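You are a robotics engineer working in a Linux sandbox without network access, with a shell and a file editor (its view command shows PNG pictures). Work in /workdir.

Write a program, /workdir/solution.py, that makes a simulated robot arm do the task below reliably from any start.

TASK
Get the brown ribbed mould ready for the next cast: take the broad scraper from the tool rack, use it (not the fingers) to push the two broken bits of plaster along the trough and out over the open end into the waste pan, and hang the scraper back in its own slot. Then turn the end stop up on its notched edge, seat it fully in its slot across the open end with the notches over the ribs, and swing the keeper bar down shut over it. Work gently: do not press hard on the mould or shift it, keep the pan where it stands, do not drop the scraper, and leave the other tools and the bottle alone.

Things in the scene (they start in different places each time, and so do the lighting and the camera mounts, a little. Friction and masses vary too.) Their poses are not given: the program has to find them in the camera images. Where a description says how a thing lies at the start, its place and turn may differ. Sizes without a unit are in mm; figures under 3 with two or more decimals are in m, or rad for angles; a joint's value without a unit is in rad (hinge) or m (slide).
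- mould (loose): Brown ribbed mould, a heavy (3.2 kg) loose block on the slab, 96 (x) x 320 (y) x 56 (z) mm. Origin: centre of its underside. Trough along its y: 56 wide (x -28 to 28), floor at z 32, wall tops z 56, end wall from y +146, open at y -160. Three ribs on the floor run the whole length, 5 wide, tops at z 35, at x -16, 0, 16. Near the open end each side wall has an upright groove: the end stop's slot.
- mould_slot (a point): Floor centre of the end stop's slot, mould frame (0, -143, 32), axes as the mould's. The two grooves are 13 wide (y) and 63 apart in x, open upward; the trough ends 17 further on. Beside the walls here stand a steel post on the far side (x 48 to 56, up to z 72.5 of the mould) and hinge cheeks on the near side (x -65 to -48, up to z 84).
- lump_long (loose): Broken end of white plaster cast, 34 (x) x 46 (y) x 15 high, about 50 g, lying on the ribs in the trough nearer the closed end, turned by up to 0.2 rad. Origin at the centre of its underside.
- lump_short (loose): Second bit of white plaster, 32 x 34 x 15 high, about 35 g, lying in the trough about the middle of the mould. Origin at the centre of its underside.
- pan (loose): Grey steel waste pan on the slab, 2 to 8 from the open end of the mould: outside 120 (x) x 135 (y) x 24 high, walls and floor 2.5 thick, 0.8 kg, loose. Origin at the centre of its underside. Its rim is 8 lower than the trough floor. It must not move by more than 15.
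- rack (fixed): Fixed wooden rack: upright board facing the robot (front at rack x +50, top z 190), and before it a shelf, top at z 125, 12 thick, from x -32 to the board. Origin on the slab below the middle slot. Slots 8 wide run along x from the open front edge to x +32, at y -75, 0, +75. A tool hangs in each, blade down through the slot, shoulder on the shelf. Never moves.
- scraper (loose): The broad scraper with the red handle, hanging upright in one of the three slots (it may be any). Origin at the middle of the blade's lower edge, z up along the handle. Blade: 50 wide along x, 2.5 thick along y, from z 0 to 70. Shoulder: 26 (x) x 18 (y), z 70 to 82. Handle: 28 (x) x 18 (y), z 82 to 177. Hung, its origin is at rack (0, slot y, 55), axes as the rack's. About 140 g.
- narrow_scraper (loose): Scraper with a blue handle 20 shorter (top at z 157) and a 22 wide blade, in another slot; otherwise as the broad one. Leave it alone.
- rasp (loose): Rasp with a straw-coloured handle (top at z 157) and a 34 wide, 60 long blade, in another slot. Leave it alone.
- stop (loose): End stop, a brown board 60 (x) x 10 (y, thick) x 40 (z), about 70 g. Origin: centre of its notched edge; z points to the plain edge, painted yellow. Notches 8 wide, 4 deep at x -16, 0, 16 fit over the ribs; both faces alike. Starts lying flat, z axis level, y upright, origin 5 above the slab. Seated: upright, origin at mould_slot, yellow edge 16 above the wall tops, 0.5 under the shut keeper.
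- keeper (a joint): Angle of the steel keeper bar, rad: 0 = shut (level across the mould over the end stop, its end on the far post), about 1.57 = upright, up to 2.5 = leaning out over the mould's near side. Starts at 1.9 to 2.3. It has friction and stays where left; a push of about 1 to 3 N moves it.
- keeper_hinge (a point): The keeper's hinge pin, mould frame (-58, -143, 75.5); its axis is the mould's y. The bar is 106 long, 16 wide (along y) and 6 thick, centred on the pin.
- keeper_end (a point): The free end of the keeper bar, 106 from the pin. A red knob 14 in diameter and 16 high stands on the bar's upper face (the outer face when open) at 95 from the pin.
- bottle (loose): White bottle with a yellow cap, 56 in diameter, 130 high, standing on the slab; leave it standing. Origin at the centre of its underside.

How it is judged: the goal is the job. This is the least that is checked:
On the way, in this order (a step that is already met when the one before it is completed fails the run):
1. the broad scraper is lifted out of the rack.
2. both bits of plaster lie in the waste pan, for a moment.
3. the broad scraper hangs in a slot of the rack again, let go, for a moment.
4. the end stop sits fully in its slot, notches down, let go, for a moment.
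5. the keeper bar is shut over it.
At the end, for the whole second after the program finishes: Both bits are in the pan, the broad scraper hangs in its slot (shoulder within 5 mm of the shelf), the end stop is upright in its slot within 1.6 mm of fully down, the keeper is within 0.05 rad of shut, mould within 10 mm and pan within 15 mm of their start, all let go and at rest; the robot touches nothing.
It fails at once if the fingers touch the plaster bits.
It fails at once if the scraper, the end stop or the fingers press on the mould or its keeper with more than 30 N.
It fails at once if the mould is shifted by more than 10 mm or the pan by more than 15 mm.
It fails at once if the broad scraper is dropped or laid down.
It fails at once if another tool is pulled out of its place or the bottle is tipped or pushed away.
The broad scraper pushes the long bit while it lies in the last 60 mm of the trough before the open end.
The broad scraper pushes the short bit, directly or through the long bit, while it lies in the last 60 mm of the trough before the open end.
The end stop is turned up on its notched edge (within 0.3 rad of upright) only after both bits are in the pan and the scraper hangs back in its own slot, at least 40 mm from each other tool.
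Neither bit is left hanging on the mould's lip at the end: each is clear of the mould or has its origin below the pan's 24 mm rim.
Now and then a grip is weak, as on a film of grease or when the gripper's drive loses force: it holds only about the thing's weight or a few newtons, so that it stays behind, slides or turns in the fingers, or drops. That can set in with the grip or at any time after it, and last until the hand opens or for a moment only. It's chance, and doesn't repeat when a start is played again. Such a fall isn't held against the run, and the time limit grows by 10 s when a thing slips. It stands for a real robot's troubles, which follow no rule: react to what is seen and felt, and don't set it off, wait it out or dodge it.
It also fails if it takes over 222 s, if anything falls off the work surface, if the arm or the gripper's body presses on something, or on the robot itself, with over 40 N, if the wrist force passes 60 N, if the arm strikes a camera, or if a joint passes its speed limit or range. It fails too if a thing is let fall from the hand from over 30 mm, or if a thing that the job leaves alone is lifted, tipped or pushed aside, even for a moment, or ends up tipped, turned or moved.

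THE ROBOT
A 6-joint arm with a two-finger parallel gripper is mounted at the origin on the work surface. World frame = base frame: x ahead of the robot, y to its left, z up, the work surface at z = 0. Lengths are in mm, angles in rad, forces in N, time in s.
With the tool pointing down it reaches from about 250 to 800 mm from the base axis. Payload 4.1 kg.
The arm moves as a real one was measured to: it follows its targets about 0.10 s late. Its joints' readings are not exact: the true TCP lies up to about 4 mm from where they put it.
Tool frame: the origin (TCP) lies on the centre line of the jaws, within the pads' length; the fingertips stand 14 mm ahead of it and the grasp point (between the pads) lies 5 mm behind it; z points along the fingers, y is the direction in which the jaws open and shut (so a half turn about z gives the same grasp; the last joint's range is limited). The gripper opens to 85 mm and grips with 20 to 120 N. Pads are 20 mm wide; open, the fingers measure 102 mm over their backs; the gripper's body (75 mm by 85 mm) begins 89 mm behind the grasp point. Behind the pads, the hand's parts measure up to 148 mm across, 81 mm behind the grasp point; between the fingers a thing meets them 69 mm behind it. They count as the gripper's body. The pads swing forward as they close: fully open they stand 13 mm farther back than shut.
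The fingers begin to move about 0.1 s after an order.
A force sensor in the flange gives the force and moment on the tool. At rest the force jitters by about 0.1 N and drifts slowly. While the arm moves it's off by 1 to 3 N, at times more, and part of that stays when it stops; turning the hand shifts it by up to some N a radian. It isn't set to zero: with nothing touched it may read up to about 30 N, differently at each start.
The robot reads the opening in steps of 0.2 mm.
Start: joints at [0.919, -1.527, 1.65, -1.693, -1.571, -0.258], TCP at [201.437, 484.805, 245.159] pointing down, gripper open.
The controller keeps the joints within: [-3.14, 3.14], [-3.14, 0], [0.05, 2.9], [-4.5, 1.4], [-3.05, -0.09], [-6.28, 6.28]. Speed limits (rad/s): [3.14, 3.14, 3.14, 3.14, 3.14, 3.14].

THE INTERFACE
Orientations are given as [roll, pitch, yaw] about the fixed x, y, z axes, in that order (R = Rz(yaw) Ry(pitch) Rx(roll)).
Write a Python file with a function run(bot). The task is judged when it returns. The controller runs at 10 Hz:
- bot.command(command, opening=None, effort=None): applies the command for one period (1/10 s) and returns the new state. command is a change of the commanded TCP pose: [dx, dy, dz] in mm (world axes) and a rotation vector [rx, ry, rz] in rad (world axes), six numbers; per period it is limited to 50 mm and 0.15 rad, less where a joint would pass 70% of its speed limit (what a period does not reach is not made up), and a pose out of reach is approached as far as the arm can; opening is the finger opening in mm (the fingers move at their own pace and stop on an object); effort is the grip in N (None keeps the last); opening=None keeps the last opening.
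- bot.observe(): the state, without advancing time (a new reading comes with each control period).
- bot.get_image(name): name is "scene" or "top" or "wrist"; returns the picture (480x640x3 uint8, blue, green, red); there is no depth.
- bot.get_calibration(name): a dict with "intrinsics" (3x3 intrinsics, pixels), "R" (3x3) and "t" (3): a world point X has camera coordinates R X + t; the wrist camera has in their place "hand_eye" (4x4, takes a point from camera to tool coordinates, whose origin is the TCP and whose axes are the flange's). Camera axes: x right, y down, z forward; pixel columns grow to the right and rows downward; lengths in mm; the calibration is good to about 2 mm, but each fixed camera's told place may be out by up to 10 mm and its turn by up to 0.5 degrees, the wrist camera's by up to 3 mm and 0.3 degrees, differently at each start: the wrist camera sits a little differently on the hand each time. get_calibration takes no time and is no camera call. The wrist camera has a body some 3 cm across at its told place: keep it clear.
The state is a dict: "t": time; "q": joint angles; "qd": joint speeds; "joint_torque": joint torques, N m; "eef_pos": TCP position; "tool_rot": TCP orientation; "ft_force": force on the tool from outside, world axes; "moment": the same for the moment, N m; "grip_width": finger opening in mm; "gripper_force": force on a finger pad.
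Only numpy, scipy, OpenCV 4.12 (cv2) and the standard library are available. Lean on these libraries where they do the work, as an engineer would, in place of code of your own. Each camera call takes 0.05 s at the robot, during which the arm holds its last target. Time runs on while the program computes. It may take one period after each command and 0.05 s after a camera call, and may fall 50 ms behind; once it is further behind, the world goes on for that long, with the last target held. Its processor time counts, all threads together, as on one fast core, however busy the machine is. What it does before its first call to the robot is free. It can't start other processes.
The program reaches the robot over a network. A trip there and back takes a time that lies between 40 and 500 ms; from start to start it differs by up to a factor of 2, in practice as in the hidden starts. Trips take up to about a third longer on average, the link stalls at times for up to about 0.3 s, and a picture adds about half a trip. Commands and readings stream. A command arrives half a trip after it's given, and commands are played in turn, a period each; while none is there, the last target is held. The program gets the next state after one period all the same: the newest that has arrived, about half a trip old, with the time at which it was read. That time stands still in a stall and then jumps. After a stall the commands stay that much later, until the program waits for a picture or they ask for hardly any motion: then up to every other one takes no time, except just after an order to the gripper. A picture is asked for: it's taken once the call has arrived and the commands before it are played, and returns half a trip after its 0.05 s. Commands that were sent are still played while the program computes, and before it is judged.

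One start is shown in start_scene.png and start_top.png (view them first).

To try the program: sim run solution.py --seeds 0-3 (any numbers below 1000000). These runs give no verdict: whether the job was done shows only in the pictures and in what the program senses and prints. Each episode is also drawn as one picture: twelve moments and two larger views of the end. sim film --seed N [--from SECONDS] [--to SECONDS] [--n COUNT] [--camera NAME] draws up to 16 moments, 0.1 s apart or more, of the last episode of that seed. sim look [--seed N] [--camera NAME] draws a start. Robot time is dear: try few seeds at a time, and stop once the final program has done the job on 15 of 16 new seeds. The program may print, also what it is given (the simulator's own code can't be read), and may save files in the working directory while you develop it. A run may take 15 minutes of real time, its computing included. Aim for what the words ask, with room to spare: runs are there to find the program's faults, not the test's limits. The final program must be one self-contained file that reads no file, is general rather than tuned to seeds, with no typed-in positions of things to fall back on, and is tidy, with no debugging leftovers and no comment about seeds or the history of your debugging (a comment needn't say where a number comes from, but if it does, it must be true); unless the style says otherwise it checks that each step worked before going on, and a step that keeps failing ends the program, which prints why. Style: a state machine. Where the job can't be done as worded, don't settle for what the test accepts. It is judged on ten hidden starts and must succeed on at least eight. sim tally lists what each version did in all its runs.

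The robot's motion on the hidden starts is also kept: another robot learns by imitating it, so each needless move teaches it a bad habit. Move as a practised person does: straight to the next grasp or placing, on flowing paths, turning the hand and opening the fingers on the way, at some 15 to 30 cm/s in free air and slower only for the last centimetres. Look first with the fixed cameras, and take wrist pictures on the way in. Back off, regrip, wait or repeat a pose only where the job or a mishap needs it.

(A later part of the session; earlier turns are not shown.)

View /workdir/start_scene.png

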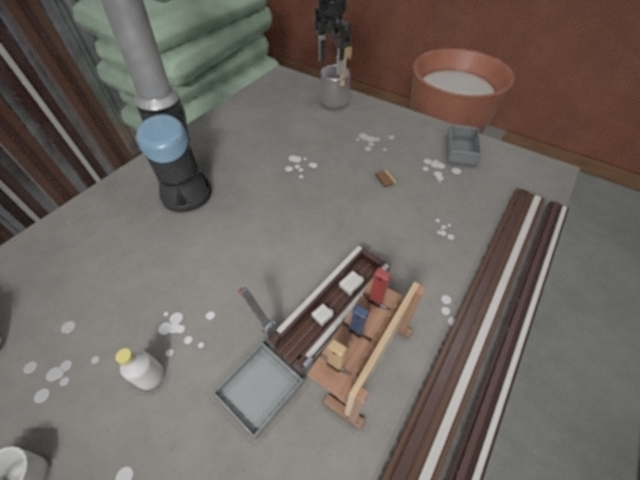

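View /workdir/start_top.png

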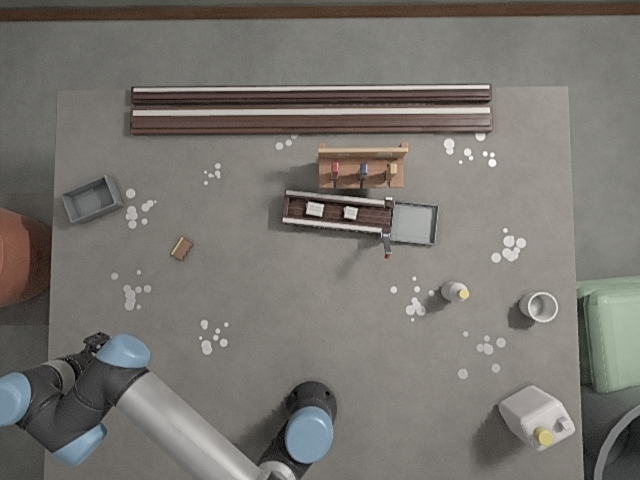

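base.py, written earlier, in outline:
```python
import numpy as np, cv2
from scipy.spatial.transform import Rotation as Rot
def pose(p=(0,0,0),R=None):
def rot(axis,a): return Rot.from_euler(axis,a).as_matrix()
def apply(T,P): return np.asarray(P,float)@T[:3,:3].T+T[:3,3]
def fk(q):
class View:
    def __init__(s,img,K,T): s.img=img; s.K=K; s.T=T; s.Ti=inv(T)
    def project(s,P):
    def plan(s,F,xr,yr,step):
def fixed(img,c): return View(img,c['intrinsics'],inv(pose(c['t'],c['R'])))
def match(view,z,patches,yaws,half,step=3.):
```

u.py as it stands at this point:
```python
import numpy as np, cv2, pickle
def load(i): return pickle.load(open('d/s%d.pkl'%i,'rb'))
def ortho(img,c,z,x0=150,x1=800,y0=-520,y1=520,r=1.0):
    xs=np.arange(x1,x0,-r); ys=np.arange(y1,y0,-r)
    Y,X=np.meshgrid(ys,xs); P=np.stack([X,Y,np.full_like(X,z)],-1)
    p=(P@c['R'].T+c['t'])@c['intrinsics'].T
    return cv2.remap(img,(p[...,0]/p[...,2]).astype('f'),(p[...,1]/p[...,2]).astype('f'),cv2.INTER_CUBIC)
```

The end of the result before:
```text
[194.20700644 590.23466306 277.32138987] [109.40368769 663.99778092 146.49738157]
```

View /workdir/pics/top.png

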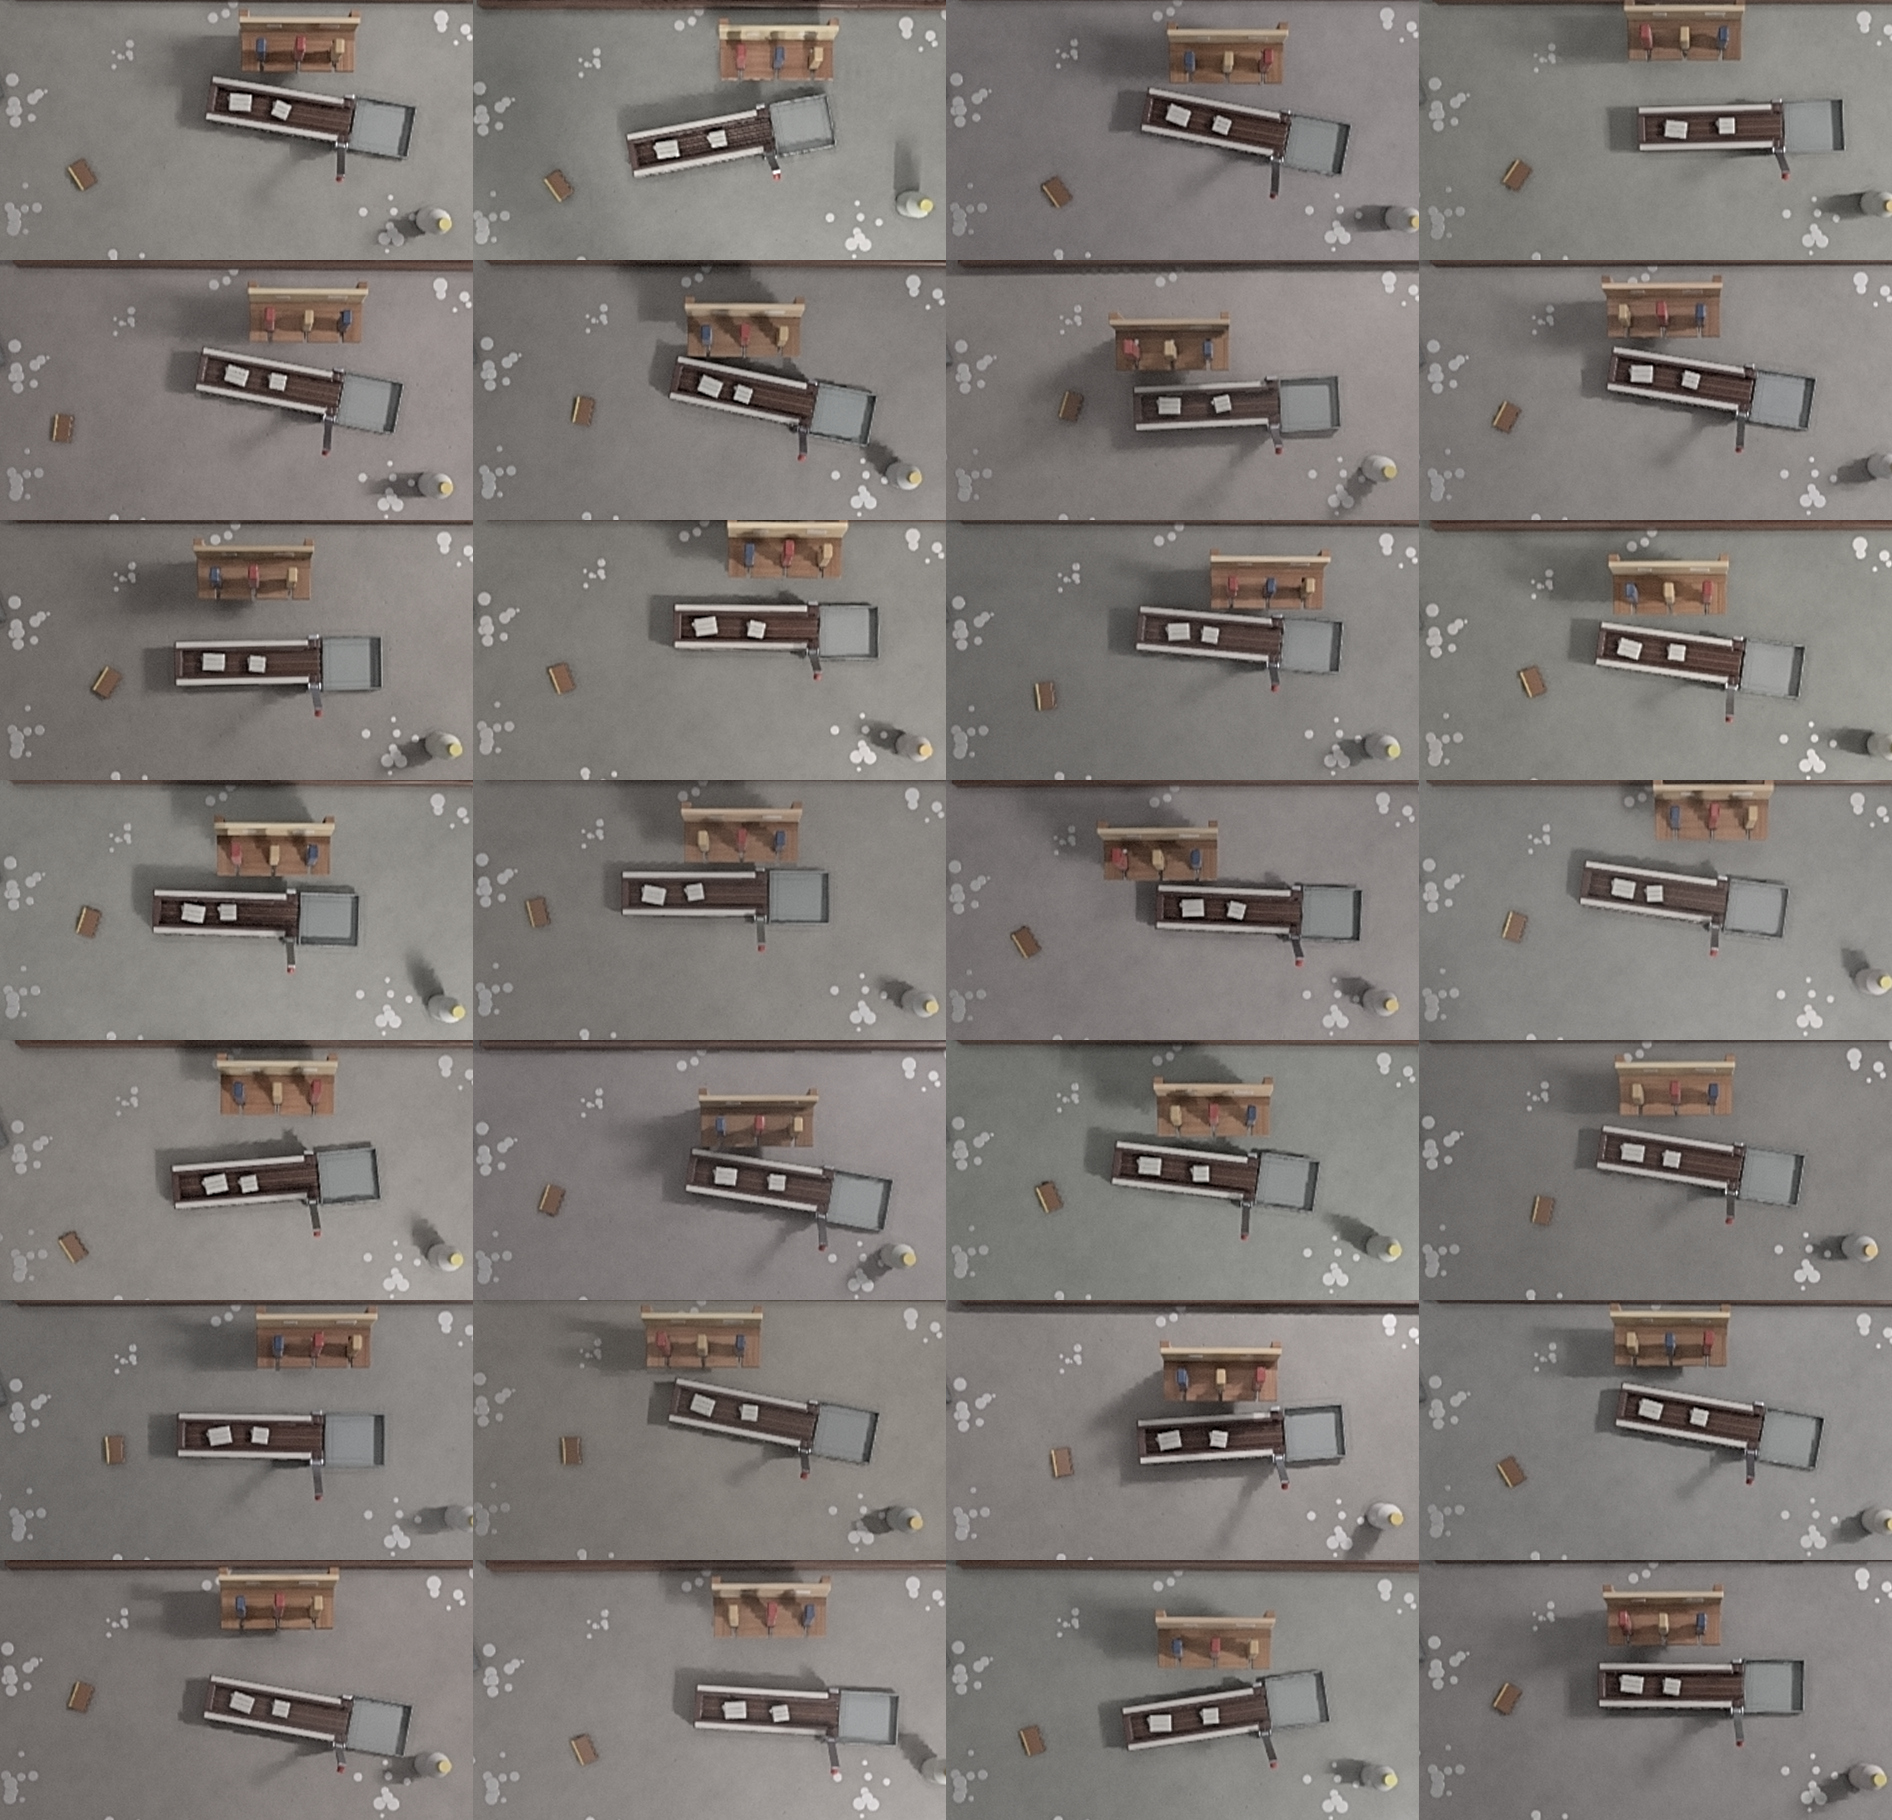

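```bash
cd /workdir; cat > a1.py <<'E'
from base import *; import pickle
def wv(D,n):
    _,im,s=[p for p in D['pics'] if p[0]==n][0]
    return View(im,D['wrist_c']['intrinsics'],pose(s['eef_pos'],rot('xyz',s['tool_rot']))@D['wrist_c']['hand_eye'])
def show(v,F,xr,yr,st):
    im=np.ascontiguousarray(v.plan(F,xr,yr,st))
    for x in range(xr[0],xr[1],10): u=int((x-xr[0])/st); cv2.line(im,(u,0),(u,10),(0,255,0)); x%20 or cv2.putText(im,str(x),(u-8,22),0,.35,(0,255,0))
    for y in range(yr[0],yr[1],10): u=int((y-yr[0])/st); cv2.line(im,(0,u),(10,u),(0,255,0)); y%20 or cv2.putText(im,str(y),(12,u+4),0,.35,(0,255,0))
    return im
if __name__=='__main__':
  D=pickle.load(open('d/v507.pkl','rb')); M=D['M']@pose((0,0,56))
  a=[show(wv(D,'pan'),M,(-80,70),(-200,-50),.25),show(wv(D,'slotA'),M,(-80,70),(-200,-50),.25),show(wv(D,'trough'),M,(-80,70),(30,180),.25),
  show(wv(D,'stopA'),D['S']@pose((0,0,10)),(-50,50),(-50,50),1/6),show(wv(D,'rack0'),D['K']@pose((0,0,125)),(-150,150),(-150,150),.5),show(wv(D,'rack0'),D['K']@pose((0,0,190)),(-150,150),(-150,150),.5)]
  cv2.imwrite('pics/a.png',np.vstack([np.hstack(a[:3]),np.hstack(a[3:])]))
E
python3 a1.py
```

View /workdir/pics/a.png

View /workdir/pics/film_10_0.png

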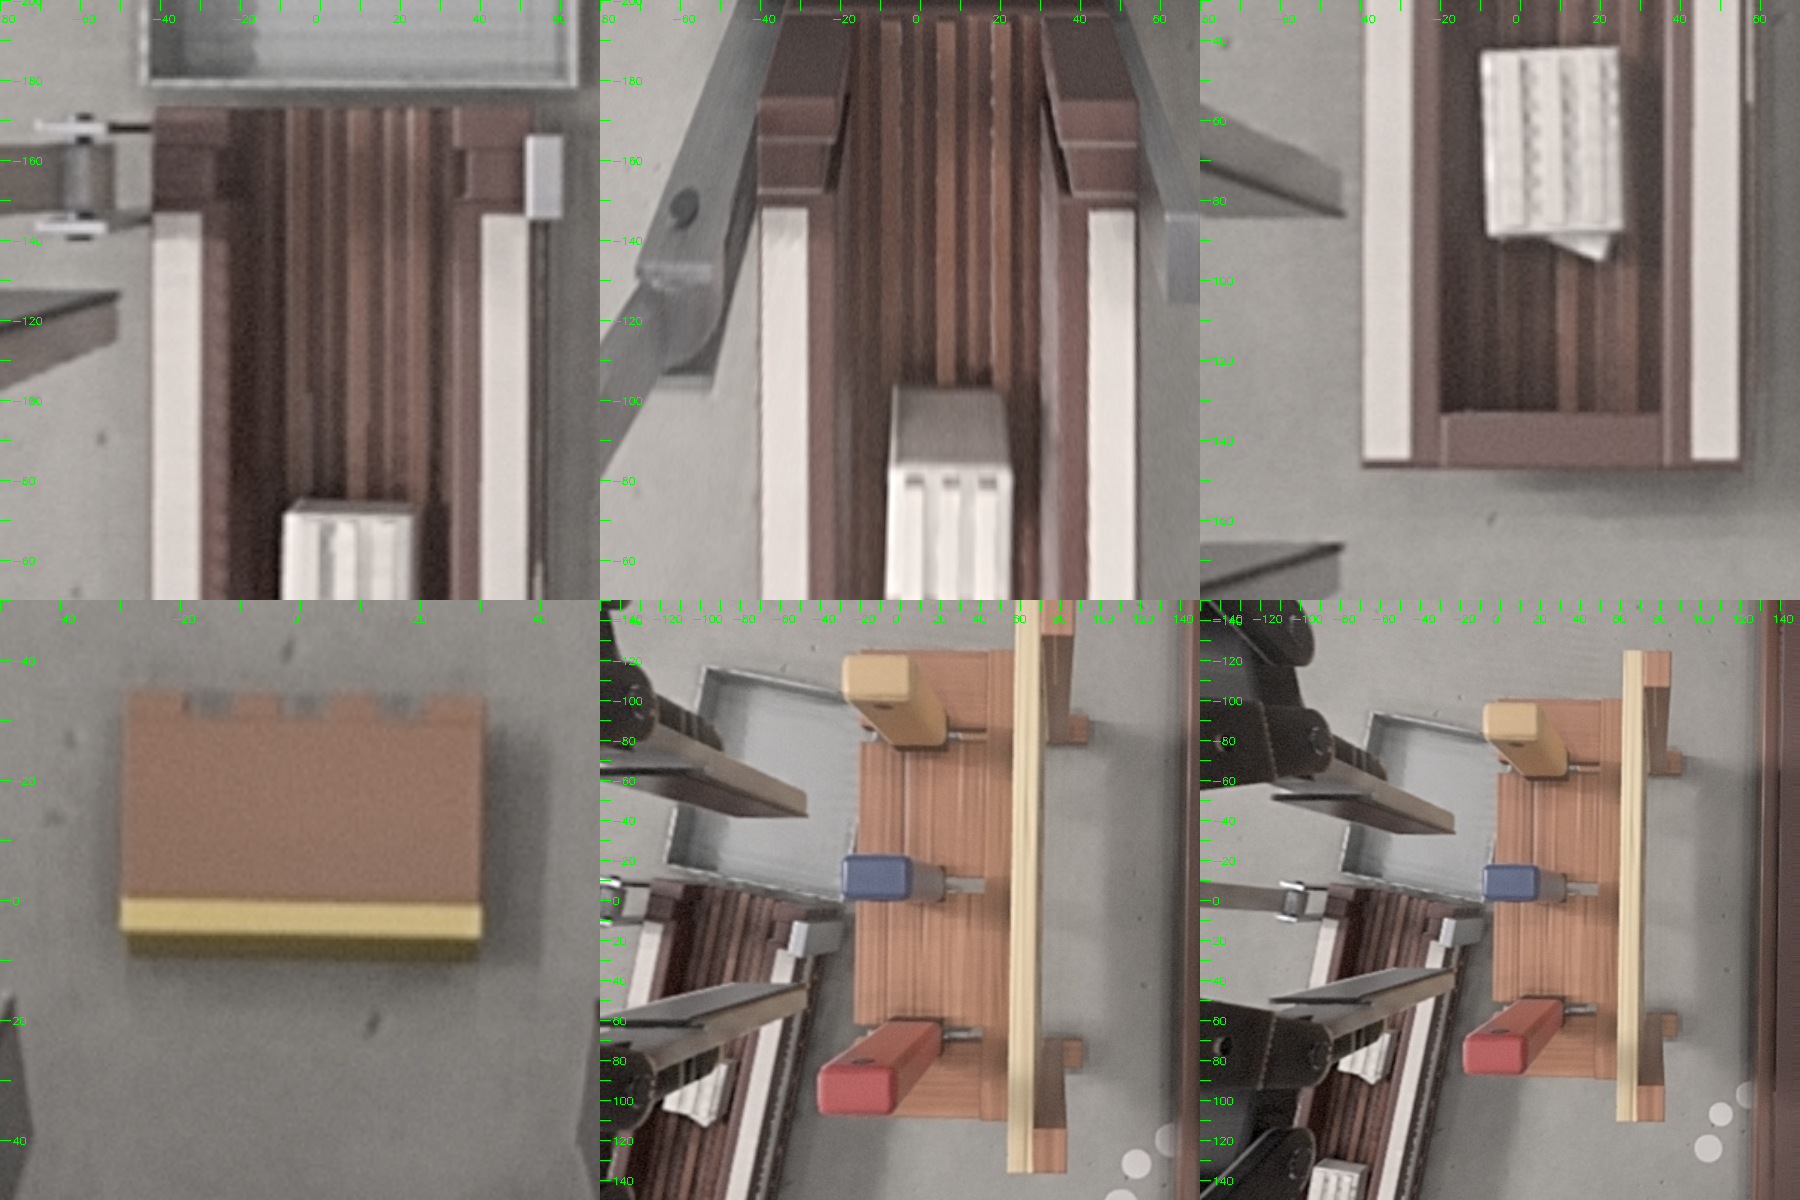

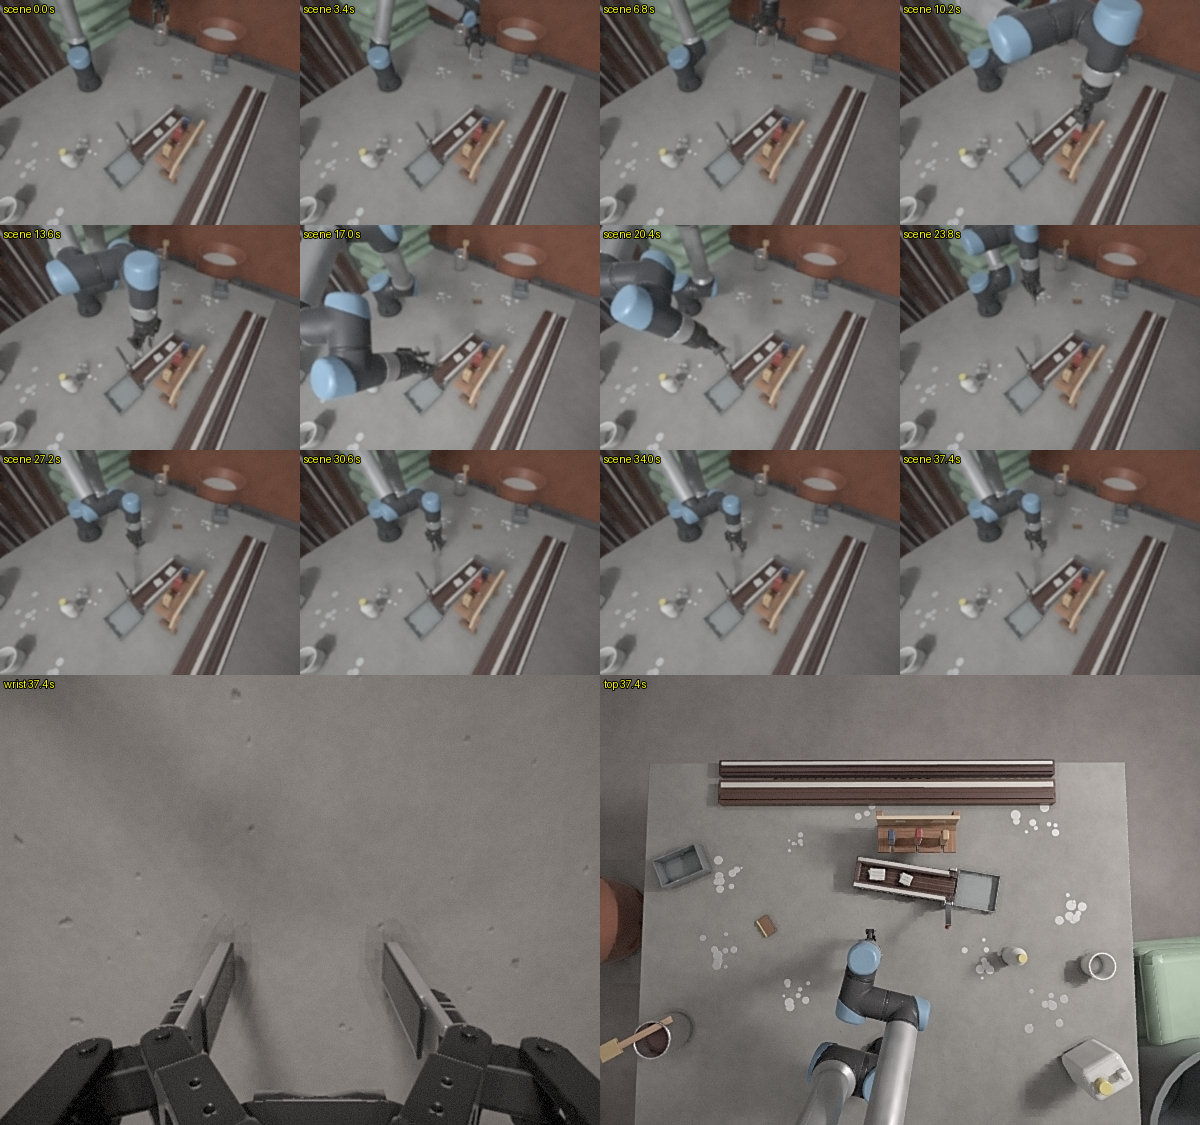

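```bash
cd /workdir; cat > ba.py <<'E'
from a1 import *; from u import load
from scipy.optimize import least_squares
from scipy.ndimage import gaussian_filter1d
np.set_printoptions(precision=2,suppress=True,linewidth=170)
def tw(v): return pose(v[:3],cv2.Rodrigues(np.array(v[3:6],float))[0])
def measure(g,uv,n,R):
    s=np.arange(-R-2,R+2.01,.5); t=np.c_[-n[:,1],n[:,0]]
    pr=0
    for k in (-2,-1,0,1,2): pr=pr+cv2.remap(g,(uv[:,None]+s[None,:,None]*n[:,None]+k*t[:,None]).astype('f'),None,cv2.INTER_CUBIC)/5
    d=gaussian_filter1d(pr,1.5,1,order=1)*2
    i=d[:,4:-4].argmax(1)+4; r=np.arange(len(uv)); a,b,c=d[r,i-1],d[r,i],d[r,i+1]
    return s[i]+.5*np.clip((a-c)/(2*(a-2*b+c)-1e-9),-1,1),b
def strips(g):
    xi,xo,y0,y1,z=g; E=[]
    for s in (-1,1):
        E+=[((s*xi,-125,z),(s*xi,150,z),(s,0,0),24),((s*xo,-115,z),(s*xo,150,z),(-s,0,0),8),((s*38,y0,z),(s*44,y0,z),(0,1,0),3),((s*38,y1,z),(s*44,y1,z),(0,-1,0),3)]
    return E
def back(w): return 57.2-np.sqrt(57.5**2-(w/2-5.7)**2)
def fing(w,g=(0,0,0,0)):
    z=14-back(w); E=[]
    for s in (-1,1):
        y=s*(w/2+g[0]); E+=[((-8,y,z),(8,y,z),(0,s,0),6),((11+g[1],y+s*2,z),(11+g[1],y+s*5,z),(0,0,-1),3),((11,y+s*(7+g[2]),z-4),(11,y+s*(7+g[2]),z-28),(0,-s,0),6),((-11+g[3],y,z-4),(-11+g[3],y,z-30),(1,0,0),6)]
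    return E
def pts(E):
    P=np.vstack([np.linspace(a,b,k) for a,b,_,k in E]); T=np.vstack([[np.subtract(b,a)/np.linalg.norm(np.subtract(b,a))]*k for a,b,_,k in E]); N=np.vstack([[n]*k for a,b,n,k in E]); I=np.hstack([[i]*e[3] for i,e in enumerate(E)])
    return P,T,N,I
def obs(img,proj,E,R,thr=4):
    P,T,N,I=pts(E); uv=proj(P); t=proj(P+T)-uv; t/=np.linalg.norm(t,axis=1)[:,None]; n=np.c_[-t[:,1],t[:,0]]; n*=np.sign(((proj(P+N)-uv)*n).sum(1))[:,None]
    o,st=measure(cv2.cvtColor(img,cv2.COLOR_BGR2GRAY).astype('f'),uv,n,R)
    ok=(st>thr)&(uv>R+3).all(1)&(uv<np.array([640,480])-R-3).all(1)
    return n,(uv*n).sum(1)+o,ok,uv
def pj(K,T,f=0,c=(0,0),k1=0):
    def F(P):
        p=apply(T,P); x=p[:,:2]/p[:,2:]; x=x*(1+k1*np.minimum((x*x).sum(1,keepdims=True),1.2)); return x*K[0,0]*(1+f)+K[:2,2]+c
    return F
if __name__=='__main__':
  X=[];RR=[]
  for i in range(28):
    D=load(i); K=D['wrist_c']['intrinsics']; H=D['wrist_c']['hand_eye']; E=fing(D['s']['grip_width']); x=np.zeros(6); P,_,_,I=pts(E)
    for R in (8,3,2):
        n,d,ok,_=obs(D['wrist'],pj(K,inv(H@tw(x))),E,R,2)
        res=lambda x:((pj(K,inv(H@tw(x)))(P)*n).sum(1)-d)
        x=least_squares(lambda x:np.r_[res(x)*ok/.3,x/[2,2,2,.002,.002,.002]],x,loss='soft_l1',x_scale=[2,2,2,.002,.002,.002]).x
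    r=[np.median(res(x)[I==k]) for k in range(8)]; print(i,x*[1,1,1,1e3,1e3,1e3],np.array(r),ok.sum()); X.append(x); RR.append(r)
  print(np.mean(X,0),np.std(X,0),np.median(RR,0),np.std(RR,0))
  DS=[pickle.load(open('d/v%d.pkl'%k,'rb')) for k in (579,507)]
  for js in (1e-5,.003):
    sg=np.r_[.02,3,3,.05,1,1,2,.01,.01]; s1=np.r_[2,2,2,.003,.003,.003,[js]*6,20,20,.05]; sig=np.r_[sg,s1,s1]; x=np.zeros(len(sig))
    x[9+15+12:9+15+14]=7/20,-13/20
    names=['trough','pan','slotA','keep','rack0']
    def items(x):
        x=x*sig
        for k,D in enumerate(DS):
            p=x[9+15*k:24+15*k]; K=D['wrist_c']['intrinsics']; H=D['wrist_c']['hand_eye']@tw(p); M=D['M']@pose((*p[12:14],0),rot('z',p[14]))
            for nm,im,s in D['pics']:
                if nm=='start': yield nm,im,pj(K,inv(H),x[0],x[1:3],x[3]),fing(85.5)
                if nm in names:
                    T=fk(s['q']+p[6:12])[-1]@inv(fk(s['q'])[-1])@pose(s['eef_pos'],rot('xyz',s['tool_rot']))
                    yield nm,im,pj(K,inv(T@H)@M,x[0],x[1:3],x[3]),strips(np.array([35,47,-133,158,56.3])+x[4:9])
    for R in (14,8,3,2):
        O=[]
        for nm,im,F,E in items(x):
            n,d,ok,uv=obs(im,F,E,R,2 if nm=='start' else 12); O.append((n,d,ok&((uv[:,1]<275)|(nm=='start')|((abs(uv[:,0]-320)>110)&(uv[:,1]<350)))))
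        res=lambda x:[((F(pts(E)[0])*n).sum(1)-d)[ok] for (nm,im,F,E),(n,d,ok) in zip(items(x),O)]
        r=least_squares(lambda x:np.r_[np.hstack(res(x))/.2,x],x,loss='soft_l1',max_nfev=15); x=r.x
    v=x*sig; print('cost',r.cost,v[:9]*[100,1,1,100,1,1,1,1,1]); print(v[9:].reshape(2,-1)*np.r_[1,1,1,[1e3]*9,1,1,1e3]); print(np.array([np.median(abs(a)) for a in res(x)]))
E
time python3 ba.py
```

```text
0 [ 0.96 -4.76 12.47  0.52  1.45 40.14] [-0.08  0.58  0.93  0.18  0.6   2.66  2.83 -0.12] 20
1 [ 1.01  1.44 -5.28  0.05 -0.42 -0.16] [ 0.02 -0.11  0.02  1.93 -0.1  -1.69 -0.5   0.05] 14
2 [-0.05  0.33 -2.84 -0.15  0.13 27.29] [-2.23 -1.08 -0.43  0.1   0.04  0.14 -1.69  3.09] 15
3 [-0.84 -0.69  7.66  0.75 -0.42  1.65] [-1.2  -0.12  0.62  0.13  0.27 -0.91  0.22  1.57] 18
4 [-0.81  0.04  4.03  0.15 -0.26 -0.18] [-0.05  0.46  1.37 -0.01  0.03 -0.3   1.23  0.96] 9
5 [-0.56  0.73 -1.15 -0.05  0.81 -0.76] [-0.44  0.73  2.06  0.29  0.61 -0.52  0.49  1.  ] 14
6 [-1.38  0.88 -2.99  0.19 -0.34  0.87] [ 0.1  -1.98  0.68  0.2  -0.06  0.68 -3.48  1.17] 17
7 [-0.79  1.06  4.28 -0.04 -0.39  0.14] [ 2.51  0.01  0.68  0.    0.03  0.11 -1.9  -2.15] 13
8 [ 0.29  1.07  6.59  0.88  0.82 21.28] [-0.64  1.92 -0.38  0.12  0.04 -1.6  -0.2  -0.68] 17
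9 [ 2.08  0.28  4.3   0.37 -0.18 68.05] [ 1.34 -0.08 -0.15  0.03 -0.12  0.15  0.71  2.38] 18
10 [-0.5   2.48 -0.91  0.    0.53  0.23] [-0.46 -0.03 -1.14 -0.    0.03 -1.68  0.43  0.03] 16
11 [-0.62 -3.85 -2.39  0.33 -0.82 -2.71] [-0.03  0.2   2.32  0.02 -0.17 -1.28  0.96 -1.21] 12
12 [  0.03   0.44  12.15  -0.15  -0.83 -13.35] [-0.06  2.73 -0.53 -0.97  0.03  0.25  0.29  1.14] 11
13 [ 0.78 -0.74  7.8   0.44 -1.33 -1.49] [ 1.19  1.15 -0.56  0.41 -0.24 -2.49 -0.37  2.09] 10
14 [ 0.14 -2.13 12.14 -0.04  1.06  3.56] [-0.27 -2.27 -0.35  0.06 -0.   -0.83 -4.19 -0.34] 9
15 [ 2.34 -1.97  9.65  0.52  0.14  1.88] [-1.   -0.26  1.18  0.02  0.12 -2.82 -3.28 -0.16] 12
16 [-0.35 -2.5   6.99  1.07 -0.18 -0.37] [-0.69 -0.99  0.96  0.04 -0.02 -0.51  0.92  0.87] 13
17 [-0.14 -0.02  9.59  0.02  0.13  0.05] [ 0.   -0.9   0.89  0.24 -0.07 -1.3   1.1   1.14] 18
18 [ 0.68 -2.24  1.77  1.04  0.5  24.9 ] [ 0.05 -2.19  0.9   0.02 -0.21  2.09  3.16 -0.88] 15
19 [ 0.06 -0.47  8.01 -0.   -0.41 -2.3 ] [-0.43 -1.13  0.83 -0.01  1.34  3.67  0.55 -2.54] 11
20 [-0.02  1.46 -1.33  0.07  0.16 18.  ] [ 1.92 -0.46  0.56  0.04  0.27  0.32  0.34  1.82] 13
21 [ 1.58 -3.88 -0.25 -0.08 -0.75 -0.54] [ 0.69  2.14  2.98  0.03 -2.99 -0.11  3.59 -2.47] 11
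22 [-1.36 -1.13  4.44  0.22  0.36  1.93] [-0.33 -1.23  0.3   0.05  0.02 -0.9   0.26  1.31] 14
23 [-0.76 -2.19  8.16 -0.11 -1.6   0.72] [ 0.25 -0.17  0.37  0.06 -0.26 -0.42  1.21  0.72] 17
24 [ 3.53 -1.32  0.4  -0.26 -0.35 -0.43] [ 2.6   2.16  2.3  -0.01 -0.3   0.81  0.33 -0.37] 10
25 [ 3.14 -1.01  8.13  0.24 -0.79 40.9 ] [ 2.86 -0.8  -0.62 -0.04 -0.39  0.26 -1.26 -2.48] 19
26 [-0.87 -1.15  3.98  0.07  0.04 -0.52] [-2.65  0.45 -0.16 -0.03  0.05 -0.03 -1.85 -2.42] 12
27 [  0.41  -3.08 -13.13   0.47   0.21   0.02] [-0.76 -3.47 -1.36  0.01 -3.57 -1.74  0.05 -0.86] 14
[ 0.28 -0.82  3.65  0.   -0.    0.01] [1.25 1.78 5.94 0.   0.   0.02] [-0.05 -0.12  0.59  0.04  0.01 -0.36  0.31  0.04] [1.27 1.4  1.04 0.41 0.93 1.41 1.8  1.55]
cost 229.96502551554892 [ 1.26 -1.42  2.75 -0.06  0.31 -0.03 -0.54 -0.    0.  ]
[[ -1.23   0.97  -6.42  -3.65  -3.47  11.24  -0.     0.     0.     0.    -0.     0.    -5.51   4.01   1.85]
 [  1.47   1.16  -6.62  -4.05  -4.38  11.06   0.     0.     0.     0.    -0.     0.     6.38 -14.35  -7.77]]
[0.07 0.14 0.09 0.06 0.23 0.48 0.49 0.11 0.08 0.07 0.24 0.19]
cost 179.37171161264547 [-1.02  0.47 -1.64 -0.28 -0.03 -0.51  0.26 -0.   -0.  ]
[[ -3.73  -2.05   5.99   1.93   8.85  -6.5   -0.07  -2.92   0.36   3.43   2.46  17.42  -5.54   4.4    3.92]
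 [  1.59  -1.11   4.93   2.19   0.39   9.1    0.13  -2.48   2.21   2.16   3.53  -0.61   5.97 -12.96  -4.1 ]]
[0.17 0.03 0.06 0.04 0.07 0.1  0.21 0.11 0.08 0.06 0.14 0.05]

real	0m16.005s
user	0m38.950s
sys	0m0.104s
```

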